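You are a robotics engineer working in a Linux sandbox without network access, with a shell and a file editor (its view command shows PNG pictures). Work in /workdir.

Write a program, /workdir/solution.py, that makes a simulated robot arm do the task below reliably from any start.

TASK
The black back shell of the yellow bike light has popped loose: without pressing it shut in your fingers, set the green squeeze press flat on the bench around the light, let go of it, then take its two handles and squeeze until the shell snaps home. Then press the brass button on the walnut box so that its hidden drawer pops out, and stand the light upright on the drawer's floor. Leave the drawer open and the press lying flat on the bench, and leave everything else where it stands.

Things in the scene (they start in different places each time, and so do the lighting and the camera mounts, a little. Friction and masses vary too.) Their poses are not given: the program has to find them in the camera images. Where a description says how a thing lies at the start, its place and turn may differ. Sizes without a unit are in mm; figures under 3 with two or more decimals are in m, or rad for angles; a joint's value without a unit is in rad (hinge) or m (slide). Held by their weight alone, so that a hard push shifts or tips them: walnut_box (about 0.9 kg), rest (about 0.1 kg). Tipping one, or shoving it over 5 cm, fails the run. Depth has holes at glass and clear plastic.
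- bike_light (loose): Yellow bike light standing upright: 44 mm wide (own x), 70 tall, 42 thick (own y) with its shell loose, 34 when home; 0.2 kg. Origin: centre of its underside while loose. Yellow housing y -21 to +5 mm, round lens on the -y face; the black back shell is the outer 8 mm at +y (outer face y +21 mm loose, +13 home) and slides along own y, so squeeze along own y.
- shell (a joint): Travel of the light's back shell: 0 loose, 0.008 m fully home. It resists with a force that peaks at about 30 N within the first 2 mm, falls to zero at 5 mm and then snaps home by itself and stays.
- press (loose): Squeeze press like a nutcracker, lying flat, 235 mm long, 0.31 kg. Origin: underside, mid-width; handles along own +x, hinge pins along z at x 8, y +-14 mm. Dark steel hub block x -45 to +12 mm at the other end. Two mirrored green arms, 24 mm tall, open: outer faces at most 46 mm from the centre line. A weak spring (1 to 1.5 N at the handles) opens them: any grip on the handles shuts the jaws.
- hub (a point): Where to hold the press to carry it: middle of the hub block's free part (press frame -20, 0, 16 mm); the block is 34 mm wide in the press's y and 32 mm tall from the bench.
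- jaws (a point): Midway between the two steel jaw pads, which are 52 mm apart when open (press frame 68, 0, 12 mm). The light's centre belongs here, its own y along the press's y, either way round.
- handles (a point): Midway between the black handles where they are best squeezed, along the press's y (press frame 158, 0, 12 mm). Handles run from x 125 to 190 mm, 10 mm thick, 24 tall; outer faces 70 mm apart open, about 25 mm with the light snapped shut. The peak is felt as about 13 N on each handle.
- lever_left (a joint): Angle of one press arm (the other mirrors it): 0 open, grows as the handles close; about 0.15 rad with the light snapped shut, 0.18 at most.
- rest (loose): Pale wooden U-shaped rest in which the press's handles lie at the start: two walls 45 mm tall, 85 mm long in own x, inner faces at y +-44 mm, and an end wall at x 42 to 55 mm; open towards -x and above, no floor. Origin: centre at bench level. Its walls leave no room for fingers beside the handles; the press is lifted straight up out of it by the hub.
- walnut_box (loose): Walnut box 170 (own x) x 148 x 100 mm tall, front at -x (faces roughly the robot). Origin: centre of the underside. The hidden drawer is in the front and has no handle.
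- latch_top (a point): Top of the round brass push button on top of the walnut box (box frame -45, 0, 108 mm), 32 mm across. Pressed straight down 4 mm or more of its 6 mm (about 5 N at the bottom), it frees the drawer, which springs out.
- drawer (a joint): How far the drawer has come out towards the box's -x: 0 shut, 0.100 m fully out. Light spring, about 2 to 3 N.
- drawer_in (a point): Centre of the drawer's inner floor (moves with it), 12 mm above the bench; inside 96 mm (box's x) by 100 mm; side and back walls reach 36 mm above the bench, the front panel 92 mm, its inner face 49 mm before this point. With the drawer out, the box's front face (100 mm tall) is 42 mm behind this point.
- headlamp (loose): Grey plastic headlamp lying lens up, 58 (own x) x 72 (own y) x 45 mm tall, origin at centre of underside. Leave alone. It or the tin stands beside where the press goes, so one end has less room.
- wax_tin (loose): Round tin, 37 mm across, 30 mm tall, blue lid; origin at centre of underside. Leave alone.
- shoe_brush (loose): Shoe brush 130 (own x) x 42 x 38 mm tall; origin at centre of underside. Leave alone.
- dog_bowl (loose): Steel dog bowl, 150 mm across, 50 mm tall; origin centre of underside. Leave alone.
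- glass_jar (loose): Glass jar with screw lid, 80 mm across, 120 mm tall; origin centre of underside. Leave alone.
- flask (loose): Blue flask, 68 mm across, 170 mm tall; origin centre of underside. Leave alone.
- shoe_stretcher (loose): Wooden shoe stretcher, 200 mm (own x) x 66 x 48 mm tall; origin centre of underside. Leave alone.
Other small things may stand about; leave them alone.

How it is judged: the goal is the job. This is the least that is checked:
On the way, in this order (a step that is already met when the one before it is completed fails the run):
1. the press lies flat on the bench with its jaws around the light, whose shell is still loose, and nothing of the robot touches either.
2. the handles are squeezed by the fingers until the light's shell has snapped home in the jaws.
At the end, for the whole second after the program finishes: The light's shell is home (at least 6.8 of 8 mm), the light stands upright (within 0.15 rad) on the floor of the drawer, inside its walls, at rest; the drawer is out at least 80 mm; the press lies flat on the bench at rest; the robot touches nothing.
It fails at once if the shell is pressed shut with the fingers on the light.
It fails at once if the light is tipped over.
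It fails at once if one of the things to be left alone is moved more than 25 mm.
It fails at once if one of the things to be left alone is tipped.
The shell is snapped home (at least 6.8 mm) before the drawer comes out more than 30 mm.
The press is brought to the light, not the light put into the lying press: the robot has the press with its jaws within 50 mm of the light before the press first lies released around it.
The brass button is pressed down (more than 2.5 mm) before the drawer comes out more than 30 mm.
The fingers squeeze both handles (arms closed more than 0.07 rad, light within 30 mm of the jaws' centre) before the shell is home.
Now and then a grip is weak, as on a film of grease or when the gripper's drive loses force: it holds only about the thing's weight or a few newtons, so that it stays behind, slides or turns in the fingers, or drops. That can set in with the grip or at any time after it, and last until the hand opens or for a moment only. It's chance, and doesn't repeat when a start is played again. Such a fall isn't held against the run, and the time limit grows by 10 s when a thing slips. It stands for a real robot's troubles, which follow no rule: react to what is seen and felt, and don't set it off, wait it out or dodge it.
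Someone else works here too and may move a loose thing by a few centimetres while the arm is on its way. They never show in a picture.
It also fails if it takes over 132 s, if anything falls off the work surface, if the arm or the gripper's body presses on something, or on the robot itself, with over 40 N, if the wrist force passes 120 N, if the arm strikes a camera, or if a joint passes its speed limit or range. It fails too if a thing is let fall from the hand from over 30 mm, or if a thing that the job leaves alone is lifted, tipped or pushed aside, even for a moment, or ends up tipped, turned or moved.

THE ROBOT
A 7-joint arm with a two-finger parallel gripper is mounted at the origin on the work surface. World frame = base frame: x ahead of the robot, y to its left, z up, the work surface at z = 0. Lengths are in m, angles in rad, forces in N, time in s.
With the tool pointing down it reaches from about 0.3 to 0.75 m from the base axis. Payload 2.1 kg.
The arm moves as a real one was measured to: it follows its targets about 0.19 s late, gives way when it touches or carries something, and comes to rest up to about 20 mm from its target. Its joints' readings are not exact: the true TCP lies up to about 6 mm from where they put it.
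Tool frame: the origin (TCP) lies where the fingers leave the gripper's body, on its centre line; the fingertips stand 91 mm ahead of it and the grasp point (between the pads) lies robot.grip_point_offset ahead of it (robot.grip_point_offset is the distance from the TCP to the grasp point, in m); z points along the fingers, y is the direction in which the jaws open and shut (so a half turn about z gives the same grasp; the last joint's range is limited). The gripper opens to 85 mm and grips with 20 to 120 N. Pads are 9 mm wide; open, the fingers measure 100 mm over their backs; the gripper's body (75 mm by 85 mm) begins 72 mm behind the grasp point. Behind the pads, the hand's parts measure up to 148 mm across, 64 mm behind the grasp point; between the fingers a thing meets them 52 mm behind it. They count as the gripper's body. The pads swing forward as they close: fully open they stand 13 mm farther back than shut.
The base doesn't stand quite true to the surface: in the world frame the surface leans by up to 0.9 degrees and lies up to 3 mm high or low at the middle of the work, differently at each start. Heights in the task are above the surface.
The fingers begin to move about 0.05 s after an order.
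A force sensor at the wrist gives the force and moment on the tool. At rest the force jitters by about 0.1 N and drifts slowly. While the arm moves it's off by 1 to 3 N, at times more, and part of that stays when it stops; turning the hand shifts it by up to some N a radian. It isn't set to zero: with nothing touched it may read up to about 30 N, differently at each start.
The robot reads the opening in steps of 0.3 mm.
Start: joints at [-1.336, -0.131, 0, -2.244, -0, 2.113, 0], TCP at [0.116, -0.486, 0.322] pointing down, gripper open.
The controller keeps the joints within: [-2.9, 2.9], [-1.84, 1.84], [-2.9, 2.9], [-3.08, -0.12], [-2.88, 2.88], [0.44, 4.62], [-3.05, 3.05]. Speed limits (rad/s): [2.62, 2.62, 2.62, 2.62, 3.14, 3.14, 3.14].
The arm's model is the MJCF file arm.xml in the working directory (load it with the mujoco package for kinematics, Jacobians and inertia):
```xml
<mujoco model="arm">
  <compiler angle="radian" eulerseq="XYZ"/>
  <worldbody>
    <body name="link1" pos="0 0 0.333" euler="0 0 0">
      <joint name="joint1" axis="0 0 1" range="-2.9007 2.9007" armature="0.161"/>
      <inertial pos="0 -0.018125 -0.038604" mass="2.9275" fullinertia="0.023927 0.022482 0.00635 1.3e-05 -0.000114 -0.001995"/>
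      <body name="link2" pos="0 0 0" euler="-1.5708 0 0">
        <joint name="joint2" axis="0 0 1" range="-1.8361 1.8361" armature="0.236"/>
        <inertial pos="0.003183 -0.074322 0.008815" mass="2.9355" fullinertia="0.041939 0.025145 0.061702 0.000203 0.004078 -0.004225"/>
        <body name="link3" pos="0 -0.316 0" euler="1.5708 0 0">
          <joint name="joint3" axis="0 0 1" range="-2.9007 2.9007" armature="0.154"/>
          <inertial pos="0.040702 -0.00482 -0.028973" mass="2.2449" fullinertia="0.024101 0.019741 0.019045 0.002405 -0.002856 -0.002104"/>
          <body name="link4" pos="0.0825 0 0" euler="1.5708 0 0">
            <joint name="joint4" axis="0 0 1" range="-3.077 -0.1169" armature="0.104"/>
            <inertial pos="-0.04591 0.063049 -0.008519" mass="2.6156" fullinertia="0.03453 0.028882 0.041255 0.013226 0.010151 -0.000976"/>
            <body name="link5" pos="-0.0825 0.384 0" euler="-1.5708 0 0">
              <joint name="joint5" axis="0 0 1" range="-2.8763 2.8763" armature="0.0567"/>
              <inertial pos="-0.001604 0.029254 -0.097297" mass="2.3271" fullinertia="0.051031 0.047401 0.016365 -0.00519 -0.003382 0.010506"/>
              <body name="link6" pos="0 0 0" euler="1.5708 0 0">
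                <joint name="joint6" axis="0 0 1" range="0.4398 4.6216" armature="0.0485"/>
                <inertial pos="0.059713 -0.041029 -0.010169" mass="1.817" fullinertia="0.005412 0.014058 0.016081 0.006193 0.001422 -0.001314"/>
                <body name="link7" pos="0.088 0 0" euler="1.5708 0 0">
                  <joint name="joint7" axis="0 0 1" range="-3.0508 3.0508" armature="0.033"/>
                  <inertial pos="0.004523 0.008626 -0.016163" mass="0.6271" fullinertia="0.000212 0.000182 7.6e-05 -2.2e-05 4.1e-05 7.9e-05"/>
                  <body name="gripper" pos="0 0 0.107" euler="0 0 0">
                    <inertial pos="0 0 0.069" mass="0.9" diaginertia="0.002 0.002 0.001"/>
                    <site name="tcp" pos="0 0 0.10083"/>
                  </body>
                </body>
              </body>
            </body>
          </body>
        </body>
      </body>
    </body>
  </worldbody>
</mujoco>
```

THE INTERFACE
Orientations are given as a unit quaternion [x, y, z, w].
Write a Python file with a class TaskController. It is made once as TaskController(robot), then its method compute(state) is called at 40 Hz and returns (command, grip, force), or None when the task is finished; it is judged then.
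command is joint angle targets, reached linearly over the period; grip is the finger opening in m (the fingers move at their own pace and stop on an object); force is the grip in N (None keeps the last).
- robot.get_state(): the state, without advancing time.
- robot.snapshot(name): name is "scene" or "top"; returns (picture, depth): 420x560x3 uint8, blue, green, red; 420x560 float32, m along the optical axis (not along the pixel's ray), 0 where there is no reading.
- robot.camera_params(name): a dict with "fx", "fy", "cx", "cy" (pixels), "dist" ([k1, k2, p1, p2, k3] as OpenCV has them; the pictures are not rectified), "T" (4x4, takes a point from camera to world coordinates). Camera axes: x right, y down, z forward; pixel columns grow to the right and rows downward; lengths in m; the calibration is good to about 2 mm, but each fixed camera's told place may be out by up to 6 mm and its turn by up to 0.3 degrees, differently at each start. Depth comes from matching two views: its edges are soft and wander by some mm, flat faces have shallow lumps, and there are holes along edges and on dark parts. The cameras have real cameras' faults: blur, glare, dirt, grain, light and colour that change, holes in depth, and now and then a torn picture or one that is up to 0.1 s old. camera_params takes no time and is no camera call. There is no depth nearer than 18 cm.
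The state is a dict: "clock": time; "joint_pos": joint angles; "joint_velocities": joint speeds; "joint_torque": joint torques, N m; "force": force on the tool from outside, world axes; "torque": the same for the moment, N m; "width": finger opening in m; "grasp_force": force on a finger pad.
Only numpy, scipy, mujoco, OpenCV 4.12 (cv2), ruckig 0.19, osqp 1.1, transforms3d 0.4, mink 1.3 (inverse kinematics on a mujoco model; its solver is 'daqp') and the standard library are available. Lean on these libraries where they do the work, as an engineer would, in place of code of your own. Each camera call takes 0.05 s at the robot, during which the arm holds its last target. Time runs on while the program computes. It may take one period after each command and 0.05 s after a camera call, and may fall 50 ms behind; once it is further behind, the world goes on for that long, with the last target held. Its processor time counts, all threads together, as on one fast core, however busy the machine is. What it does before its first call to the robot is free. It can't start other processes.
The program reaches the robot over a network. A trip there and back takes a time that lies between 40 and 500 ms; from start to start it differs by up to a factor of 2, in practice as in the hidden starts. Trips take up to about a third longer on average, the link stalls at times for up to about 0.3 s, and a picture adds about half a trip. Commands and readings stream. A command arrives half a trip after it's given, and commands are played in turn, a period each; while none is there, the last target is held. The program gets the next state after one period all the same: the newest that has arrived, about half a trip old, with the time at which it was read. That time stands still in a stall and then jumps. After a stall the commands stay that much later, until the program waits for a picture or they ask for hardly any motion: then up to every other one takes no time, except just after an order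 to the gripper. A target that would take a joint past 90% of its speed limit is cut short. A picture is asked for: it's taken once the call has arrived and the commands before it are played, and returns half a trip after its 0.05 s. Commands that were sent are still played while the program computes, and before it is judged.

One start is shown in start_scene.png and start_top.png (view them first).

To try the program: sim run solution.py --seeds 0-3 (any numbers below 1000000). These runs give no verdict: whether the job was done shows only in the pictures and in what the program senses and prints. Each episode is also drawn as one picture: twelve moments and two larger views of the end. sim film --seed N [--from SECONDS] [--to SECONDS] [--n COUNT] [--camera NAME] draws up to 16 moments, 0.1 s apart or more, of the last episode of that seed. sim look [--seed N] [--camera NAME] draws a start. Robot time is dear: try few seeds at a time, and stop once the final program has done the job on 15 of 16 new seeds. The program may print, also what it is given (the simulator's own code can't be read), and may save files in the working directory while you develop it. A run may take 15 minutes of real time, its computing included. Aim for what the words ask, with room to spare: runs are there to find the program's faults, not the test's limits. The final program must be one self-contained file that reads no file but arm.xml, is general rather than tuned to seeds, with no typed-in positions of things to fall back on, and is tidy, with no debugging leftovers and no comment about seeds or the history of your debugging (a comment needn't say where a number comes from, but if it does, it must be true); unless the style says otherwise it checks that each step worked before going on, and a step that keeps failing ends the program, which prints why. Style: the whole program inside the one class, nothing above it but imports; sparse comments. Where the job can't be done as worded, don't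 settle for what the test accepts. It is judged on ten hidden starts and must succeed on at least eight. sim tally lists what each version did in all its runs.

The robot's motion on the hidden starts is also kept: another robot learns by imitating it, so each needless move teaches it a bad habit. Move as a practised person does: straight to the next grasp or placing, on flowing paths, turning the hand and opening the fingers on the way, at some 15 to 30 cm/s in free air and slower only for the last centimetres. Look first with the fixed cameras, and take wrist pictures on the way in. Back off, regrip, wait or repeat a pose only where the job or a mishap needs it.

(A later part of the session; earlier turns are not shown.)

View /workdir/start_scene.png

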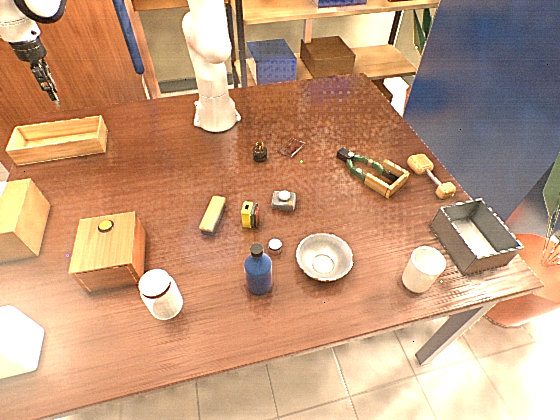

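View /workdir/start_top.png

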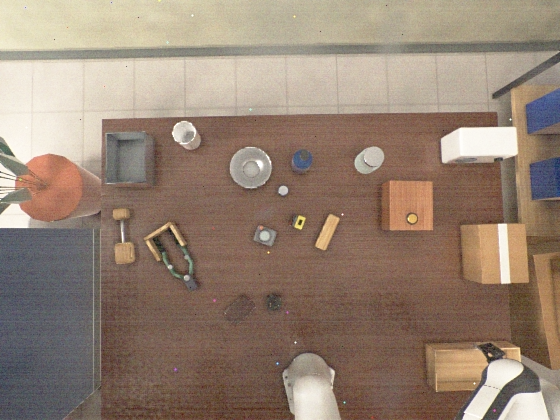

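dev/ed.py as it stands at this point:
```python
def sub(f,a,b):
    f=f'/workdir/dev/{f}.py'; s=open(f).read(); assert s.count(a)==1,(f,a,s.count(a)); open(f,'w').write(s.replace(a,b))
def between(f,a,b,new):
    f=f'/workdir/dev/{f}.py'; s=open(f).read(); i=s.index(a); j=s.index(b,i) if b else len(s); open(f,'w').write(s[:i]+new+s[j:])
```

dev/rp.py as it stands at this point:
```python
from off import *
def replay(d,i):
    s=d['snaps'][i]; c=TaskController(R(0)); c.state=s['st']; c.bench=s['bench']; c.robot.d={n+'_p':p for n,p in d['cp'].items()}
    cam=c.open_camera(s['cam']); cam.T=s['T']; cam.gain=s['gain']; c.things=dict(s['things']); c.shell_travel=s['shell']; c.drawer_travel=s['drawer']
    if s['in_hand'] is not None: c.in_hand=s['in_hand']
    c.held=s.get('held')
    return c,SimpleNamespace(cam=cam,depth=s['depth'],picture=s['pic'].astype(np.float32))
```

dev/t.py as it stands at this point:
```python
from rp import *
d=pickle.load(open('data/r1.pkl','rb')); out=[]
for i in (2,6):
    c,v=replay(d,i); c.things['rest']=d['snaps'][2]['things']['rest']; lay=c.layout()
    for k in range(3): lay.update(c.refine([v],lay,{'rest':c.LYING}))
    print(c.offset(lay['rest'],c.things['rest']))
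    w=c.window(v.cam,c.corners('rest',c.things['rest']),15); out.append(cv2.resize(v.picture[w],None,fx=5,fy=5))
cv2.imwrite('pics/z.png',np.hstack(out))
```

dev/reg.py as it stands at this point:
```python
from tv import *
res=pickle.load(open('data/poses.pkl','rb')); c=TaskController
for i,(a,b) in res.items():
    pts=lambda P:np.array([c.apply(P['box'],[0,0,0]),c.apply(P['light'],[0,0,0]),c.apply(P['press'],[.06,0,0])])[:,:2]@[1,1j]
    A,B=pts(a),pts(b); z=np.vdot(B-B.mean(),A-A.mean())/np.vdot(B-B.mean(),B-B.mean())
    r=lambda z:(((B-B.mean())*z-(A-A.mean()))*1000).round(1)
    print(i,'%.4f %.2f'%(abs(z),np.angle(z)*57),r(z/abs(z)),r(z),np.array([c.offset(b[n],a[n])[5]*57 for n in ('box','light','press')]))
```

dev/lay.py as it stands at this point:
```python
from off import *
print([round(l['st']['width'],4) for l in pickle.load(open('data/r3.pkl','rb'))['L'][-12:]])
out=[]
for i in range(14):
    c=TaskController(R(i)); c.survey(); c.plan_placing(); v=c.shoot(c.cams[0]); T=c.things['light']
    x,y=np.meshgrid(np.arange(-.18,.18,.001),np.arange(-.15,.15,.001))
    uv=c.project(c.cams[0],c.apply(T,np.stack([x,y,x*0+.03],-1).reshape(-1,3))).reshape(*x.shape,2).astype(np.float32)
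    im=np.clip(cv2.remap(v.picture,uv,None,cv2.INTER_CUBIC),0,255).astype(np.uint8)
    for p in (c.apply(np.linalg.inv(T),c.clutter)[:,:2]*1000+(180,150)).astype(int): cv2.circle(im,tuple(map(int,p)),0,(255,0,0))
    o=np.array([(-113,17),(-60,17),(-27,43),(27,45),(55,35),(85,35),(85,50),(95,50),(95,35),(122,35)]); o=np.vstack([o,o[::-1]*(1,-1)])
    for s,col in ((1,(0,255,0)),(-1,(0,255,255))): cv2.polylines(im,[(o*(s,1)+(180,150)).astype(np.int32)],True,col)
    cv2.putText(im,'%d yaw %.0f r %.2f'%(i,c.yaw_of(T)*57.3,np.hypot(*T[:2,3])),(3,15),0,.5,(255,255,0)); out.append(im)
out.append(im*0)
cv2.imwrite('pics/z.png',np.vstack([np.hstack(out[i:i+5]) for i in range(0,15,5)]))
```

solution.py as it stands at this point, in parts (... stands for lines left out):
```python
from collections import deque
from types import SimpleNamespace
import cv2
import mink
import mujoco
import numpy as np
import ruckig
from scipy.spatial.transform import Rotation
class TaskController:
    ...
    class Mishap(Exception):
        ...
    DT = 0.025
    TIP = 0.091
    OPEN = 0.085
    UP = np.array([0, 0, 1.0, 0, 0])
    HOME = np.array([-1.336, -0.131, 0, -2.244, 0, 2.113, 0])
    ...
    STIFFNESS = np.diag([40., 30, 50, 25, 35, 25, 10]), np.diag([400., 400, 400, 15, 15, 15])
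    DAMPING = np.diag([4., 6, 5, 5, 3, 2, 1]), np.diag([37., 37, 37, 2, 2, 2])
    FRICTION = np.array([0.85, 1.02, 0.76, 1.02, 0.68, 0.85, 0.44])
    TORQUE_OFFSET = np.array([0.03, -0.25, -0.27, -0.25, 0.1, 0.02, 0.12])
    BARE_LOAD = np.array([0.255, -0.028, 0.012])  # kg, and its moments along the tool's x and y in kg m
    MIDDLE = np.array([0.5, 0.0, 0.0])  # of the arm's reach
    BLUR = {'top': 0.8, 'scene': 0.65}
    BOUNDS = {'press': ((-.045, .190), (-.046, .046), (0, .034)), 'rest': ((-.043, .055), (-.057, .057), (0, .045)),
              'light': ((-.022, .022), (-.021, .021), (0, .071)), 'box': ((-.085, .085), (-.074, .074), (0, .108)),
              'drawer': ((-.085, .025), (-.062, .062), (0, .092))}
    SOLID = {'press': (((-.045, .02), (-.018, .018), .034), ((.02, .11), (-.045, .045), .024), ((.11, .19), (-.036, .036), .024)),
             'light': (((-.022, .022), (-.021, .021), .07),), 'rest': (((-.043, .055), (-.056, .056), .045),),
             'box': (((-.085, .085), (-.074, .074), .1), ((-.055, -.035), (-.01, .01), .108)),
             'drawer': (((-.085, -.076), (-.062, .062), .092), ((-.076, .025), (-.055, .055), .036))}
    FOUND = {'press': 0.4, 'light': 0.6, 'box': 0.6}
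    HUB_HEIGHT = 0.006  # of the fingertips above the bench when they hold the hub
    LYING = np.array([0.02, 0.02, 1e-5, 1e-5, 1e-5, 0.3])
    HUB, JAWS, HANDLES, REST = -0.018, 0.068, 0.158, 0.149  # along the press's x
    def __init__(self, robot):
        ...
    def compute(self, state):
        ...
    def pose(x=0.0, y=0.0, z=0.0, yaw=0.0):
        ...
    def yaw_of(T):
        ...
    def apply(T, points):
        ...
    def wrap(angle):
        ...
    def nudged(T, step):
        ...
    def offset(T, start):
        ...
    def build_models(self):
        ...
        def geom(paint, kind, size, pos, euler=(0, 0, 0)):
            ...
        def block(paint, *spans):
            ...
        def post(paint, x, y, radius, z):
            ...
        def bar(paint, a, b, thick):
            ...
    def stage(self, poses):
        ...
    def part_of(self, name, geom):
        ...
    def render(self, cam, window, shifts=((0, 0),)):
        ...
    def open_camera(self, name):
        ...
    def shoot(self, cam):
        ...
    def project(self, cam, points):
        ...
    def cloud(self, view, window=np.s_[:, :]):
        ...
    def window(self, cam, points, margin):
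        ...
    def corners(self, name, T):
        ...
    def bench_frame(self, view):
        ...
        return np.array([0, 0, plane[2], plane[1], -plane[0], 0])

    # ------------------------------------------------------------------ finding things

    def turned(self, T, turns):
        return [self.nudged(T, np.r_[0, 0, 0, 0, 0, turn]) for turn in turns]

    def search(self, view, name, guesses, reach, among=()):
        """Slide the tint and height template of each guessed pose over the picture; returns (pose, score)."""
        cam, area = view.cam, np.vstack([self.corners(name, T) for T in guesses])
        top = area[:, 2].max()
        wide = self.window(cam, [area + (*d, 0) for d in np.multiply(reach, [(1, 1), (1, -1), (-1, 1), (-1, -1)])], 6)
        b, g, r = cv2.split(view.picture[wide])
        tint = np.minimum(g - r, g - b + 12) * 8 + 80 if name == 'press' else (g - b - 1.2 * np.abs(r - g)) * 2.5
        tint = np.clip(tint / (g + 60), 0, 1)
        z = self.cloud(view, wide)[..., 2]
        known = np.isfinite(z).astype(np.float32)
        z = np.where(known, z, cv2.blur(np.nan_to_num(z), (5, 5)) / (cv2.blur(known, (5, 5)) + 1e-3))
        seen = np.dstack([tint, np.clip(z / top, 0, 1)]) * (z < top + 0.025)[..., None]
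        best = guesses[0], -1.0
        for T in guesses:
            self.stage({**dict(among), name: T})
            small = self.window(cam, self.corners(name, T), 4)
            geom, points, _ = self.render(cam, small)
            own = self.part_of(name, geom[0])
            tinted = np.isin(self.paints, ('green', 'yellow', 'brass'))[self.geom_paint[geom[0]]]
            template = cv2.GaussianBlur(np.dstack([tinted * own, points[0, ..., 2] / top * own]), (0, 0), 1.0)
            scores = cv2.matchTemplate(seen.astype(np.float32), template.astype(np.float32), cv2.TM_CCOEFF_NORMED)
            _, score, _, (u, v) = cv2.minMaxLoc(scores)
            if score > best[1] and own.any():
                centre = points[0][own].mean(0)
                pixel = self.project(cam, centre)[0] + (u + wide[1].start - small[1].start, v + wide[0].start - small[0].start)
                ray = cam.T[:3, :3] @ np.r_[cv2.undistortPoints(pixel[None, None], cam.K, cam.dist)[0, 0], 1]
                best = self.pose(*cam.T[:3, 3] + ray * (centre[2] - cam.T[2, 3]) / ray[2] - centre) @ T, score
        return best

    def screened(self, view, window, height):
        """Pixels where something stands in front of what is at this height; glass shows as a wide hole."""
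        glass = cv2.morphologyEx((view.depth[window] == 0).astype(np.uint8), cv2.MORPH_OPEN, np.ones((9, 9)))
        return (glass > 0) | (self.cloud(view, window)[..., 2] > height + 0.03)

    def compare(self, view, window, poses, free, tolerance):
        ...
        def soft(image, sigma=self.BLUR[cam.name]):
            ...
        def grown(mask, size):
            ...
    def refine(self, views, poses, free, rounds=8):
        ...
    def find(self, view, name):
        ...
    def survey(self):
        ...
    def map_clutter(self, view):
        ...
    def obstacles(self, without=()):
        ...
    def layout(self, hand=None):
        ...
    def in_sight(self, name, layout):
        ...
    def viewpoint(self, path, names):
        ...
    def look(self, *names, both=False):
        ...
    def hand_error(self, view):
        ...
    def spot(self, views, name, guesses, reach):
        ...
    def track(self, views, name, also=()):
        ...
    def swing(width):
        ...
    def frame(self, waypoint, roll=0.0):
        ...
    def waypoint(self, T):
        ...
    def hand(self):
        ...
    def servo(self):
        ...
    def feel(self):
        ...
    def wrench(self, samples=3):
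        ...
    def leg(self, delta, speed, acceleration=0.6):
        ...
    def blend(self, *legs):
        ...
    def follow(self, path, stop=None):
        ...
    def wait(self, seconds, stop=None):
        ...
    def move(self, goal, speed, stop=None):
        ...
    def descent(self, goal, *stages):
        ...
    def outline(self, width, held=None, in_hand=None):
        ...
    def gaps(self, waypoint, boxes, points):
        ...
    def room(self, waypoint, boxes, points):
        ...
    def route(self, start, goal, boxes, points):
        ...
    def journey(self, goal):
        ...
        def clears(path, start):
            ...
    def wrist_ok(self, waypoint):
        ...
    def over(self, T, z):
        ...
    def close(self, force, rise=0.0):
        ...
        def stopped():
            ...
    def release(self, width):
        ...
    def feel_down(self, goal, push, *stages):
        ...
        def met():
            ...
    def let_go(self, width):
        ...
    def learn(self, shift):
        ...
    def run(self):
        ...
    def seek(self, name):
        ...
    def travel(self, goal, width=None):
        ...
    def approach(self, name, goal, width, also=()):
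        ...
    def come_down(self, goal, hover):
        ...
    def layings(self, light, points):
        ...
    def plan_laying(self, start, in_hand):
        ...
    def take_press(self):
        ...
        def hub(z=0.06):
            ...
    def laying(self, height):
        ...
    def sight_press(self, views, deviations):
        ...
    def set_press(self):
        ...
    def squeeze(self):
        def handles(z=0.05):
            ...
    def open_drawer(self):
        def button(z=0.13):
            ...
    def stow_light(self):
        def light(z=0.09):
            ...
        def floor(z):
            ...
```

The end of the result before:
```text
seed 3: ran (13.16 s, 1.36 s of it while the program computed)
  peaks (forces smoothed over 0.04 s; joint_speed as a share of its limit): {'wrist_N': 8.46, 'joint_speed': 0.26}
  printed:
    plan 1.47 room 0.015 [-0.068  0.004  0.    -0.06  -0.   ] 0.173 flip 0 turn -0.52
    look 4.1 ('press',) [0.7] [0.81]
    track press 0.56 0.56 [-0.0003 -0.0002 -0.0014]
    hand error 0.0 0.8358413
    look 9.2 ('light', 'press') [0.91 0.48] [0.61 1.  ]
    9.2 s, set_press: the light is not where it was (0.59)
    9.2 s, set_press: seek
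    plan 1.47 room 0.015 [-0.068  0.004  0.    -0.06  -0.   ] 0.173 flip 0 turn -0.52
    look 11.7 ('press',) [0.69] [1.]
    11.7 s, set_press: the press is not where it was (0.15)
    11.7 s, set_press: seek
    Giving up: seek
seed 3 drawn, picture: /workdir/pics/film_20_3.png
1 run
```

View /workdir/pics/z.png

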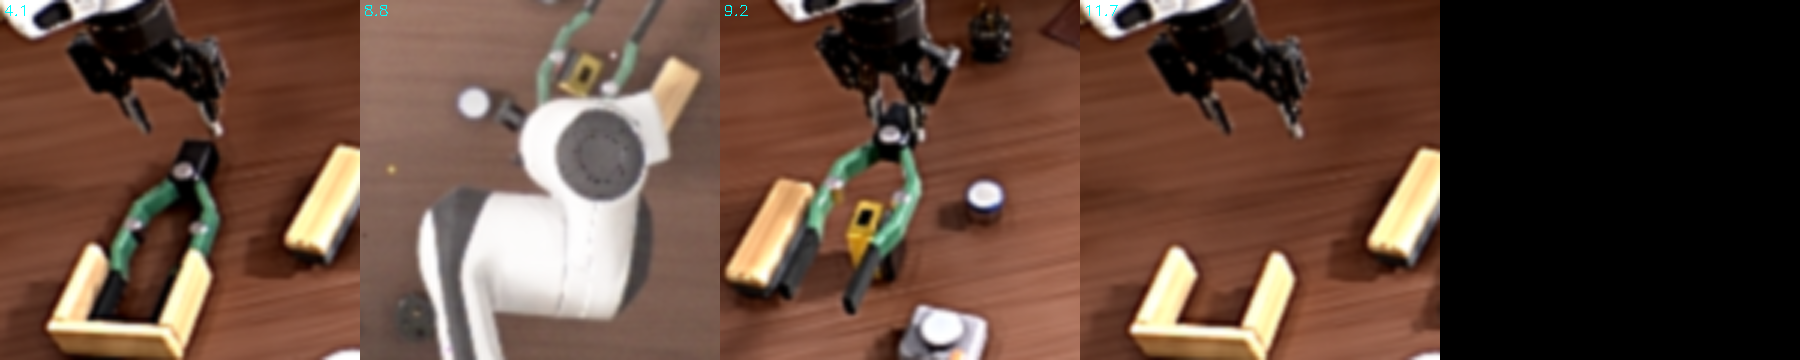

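```bash
cd /workdir/dev; export OMP_NUM_THREADS=1 OPENBLAS_NUM_THREADS=1; python - <<'E'
from ed import *
between('vision',"    def search(","    def screened","""    def search(self, view, name, guesses, reach, among=None):
        \"\"\"Slide the tint and height template of each guessed pose over the picture; returns (pose, score).

        Pixels taken up by the things it stands `among` are left out.
        \"\"\"
        cam, area = view.cam, np.vstack([self.corners(name, T) for T in guesses])
        top = area[:, 2].max()
        wide = self.window(cam, [area + (*d, 0) for d in np.multiply(reach, [(1, 1), (1, -1), (-1, 1), (-1, -1)])], 6)
        b, g, r = cv2.split(view.picture[wide])
        tint = np.minimum(g - r, g - b + 12) * 8 + 80 if name == 'press' else (g - b - 1.2 * np.abs(r - g)) * 2.5
        z = self.cloud(view, wide)[..., 2]
        known = np.isfinite(z).astype(np.float32)
        z = np.where(known, z, cv2.blur(np.nan_to_num(z), (5, 5)) / (cv2.blur(known, (5, 5)) + 1e-3))
        seen = np.clip(np.dstack([tint / (g + 60), 0.7 * np.minimum(z / top, 1)]), 0, 1).astype(np.float32)
        clear = z < top + 0.025
        if among:
            self.stage({**among, name: guesses[len(guesses) // 2]})
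            geom = self.render(cam, wide)[0][0]
            clear &= cv2.dilate(((geom >= 0) & ~self.part_of(name, geom)).astype(np.uint8), np.ones((3, 3))) == 0
        seen *= clear[..., None]

        def slide(image, template):
            return cv2.matchTemplate(image.astype(np.float32), template.astype(np.float32), cv2.TM_CCORR)

        best, energy = (guesses[0], -1.0), (seen ** 2).sum(2)
        for T in guesses:
            self.stage({name: T})
            small = self.window(cam, self.corners(name, T), 4)
            geom, points, _ = (layer[0] for layer in self.render(cam, small))
            own = geom >= 0
            tinted = np.isin(self.paints, ('green', 'yellow', 'brass'))[self.geom_paint[geom]]
            template = cv2.GaussianBlur(np.dstack([tinted, 0.7 * points[..., 2] / top * own]), (0, 0), 1.0)
            power, whole = (template ** 2).sum(2), (template ** 2).sum() + 1e-6
            expected = 0.8 * slide(clear, power) + 0.2 * whole if among else whole
            scores = 2 * slide(seen, template) / (expected + slide(energy, cv2.dilate(own.astype(np.uint8), np.ones((7, 7)))))
            _, score, _, (u, v) = cv2.minMaxLoc(scores)
            if score > best[1] and own.any():
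                centre = points[own].mean(0)
                pixel = self.project(cam, centre)[0] + (u + wide[1].start - small[1].start, v + wide[0].start - small[0].start)
                ray = cam.T[:3, :3] @ np.r_[cv2.undistortPoints(pixel[None, None], cam.K, cam.dist)[0, 0], 1]
                best = self.pose(*cam.T[:3, 3] + ray * (centre[2] - cam.T[2, 3]) / ray[2] - centre) @ T, score
        return best

""")
E
cd ..; cat > dev/t.py <<'E'
from rp import *
old=pickle.load(open('data/poses.pkl','rb'))
for i in range(14):
    o=[]; ts=[]
    for k in range(3):
        c=TaskController(R(i,k)); t=time.process_time(); c.survey(); ts.append(time.process_time()-t); o.append(c.things)
    sc=[]
    for v in c.first_views:
        for n in c.FOUND:
            sc.append(c.search(v,n,[c.things[n]],.01,c.layout())[1])
    # best false match
    fs=[]
    for n in c.FOUND:
        v=c.shoot(c.cams[1]); w=c.window(v.cam,c.corners(n,c.things[n]),3); v.picture[w]=np.median(v.picture[150:300,100:400],axis=(0,1)); v.depth=v.depth.copy(); v.depth[w]=0
        fs.append(c.search(v,n,c.turned(c.pose(.5),np.arange(12)*.52),(.22,.45))[1])
    print(i,'%.2f'%ts[0],(np.array(sc)*100).astype(int),(np.array(fs)*100).astype(int),*[(np.ptp([c.offset(a[n],old[i][0][n])[[0,1,5]] for a in o],axis=0)*[1e3,1e3,57]).round(1) for n in c.FOUND],[round(c.offset(o[0][n],old[i][0][n])[5],2) for n in c.FOUND])
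d=pickle.load(open('data/r3.pkl','rb'))
for i in (3,4):
    c,v=replay(d,i); T,s=c.search(v,'light',c.turned(c.things['light'],np.arange(-3,4)*.13),.06,c.layout()); print(s,c.offset(T,c.things['light']))
E
python dev/t.py | sed 's/np.float64//g'
```

```text
0 1.01 [88 94 95 80 92 94] [58 70 69] [0.3 0.2 0.2] [0.1 0.  0.6] [0.2 0.1 0. ] [(0.01), (-0.01), (0.0)]
1 1.01 [81 96 97 81 93 96] [62 73 61] [0.2 0.1 0. ] [0.1 0.1 0.2] [0.1 0.  0. ] [(0.0), (0.01), (-0.0)]
2 0.99 [80 93 98 76 95 98] [53 70 68] [0.  0.1 0.1] [0.1 0.1 0.1] [0.3 0.  0. ] [(0.0), (0.0), (0.0)]
3 1.09 [90 92 98 80 88 97] [52 72 70] [0.1 0.1 0.1] [0.2 0.1 0.2] [0.1 0.  0. ] [(0.0), (-0.01), (0.0)]
4 1.04 [83 96 97 85 88 98] [59 76 74] [0.1 0.2 0.1] [0.1 0.1 0.2] [0.4 0.  0. ] [(0.01), (-0.01), (-0.0)]
5 1.09 [88 92 97 81 92 98] [52 75 65] [0.1 0.  0. ] [0.  0.  0.2] [0.3 0.  0. ] [(0.01), (0.04), (0.0)]
6 0.99 [89 92 98 82 86 87] [52 62 61] [0.2 0.3 0.1] [0.1 0.1 0.6] [0.3 0.  0. ] [(-0.01), (-0.02), (-0.0)]
7 1.19 [89 94 98 87 87 97] [58 67 64] [0.2 0.  0.1] [0.1 0.  0.1] [0.4 0.1 0. ] [(-0.0), (-0.01), (-0.0)]
8 1.07 [89 93 93 80 78 96] [59 75 62] [0.1 0.2 0.1] [0.1 0.1 0.3] [0.1 0.  0. ] [(0.0), (-0.02), (0.0)]
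9 1.10 [88 95 97 82 91 88] [59 68 79] [0.3 0.  0. ] [0.2 0.1 0.2] [0.4 0.  0.1] [(-0.0), (-0.01), (-0.01)]
10 1.02 [88 95 97 77 93 97] [59 69 61] [0.2 0.  0. ] [0.1 0.1 0.1] [0.1 0.  0. ] [(0.0), (0.0), (-0.0)]
11 0.99 [80 89 96 80 93 98] [62 74 76] [0.2 0.  0. ] [0.  0.1 0.5] [0.1 0.1 0. ] [(-0.0), (0.01), (-0.0)]
12 1.00 [90 95 96 76 96 97] [54 77 69] [0.7 0.5 0.3] [0.1 0.3 0.2] [1.1 0.1 0.1] [(-0.0), (0.01), (0.0)]
13 1.05 [85 96 96 78 95 96] [64 69 80] [0.1 0.  0. ] [0.1 0.1 0.2] [0.1 0.  0. ] [(0.01), (0.0), (0.0)]
0.8260892280285191 [ 0.    0.    0.    0.    0.   -0.13]
0.7776954481470771 [-0.    0.    0.    0.    0.    0.13]
```

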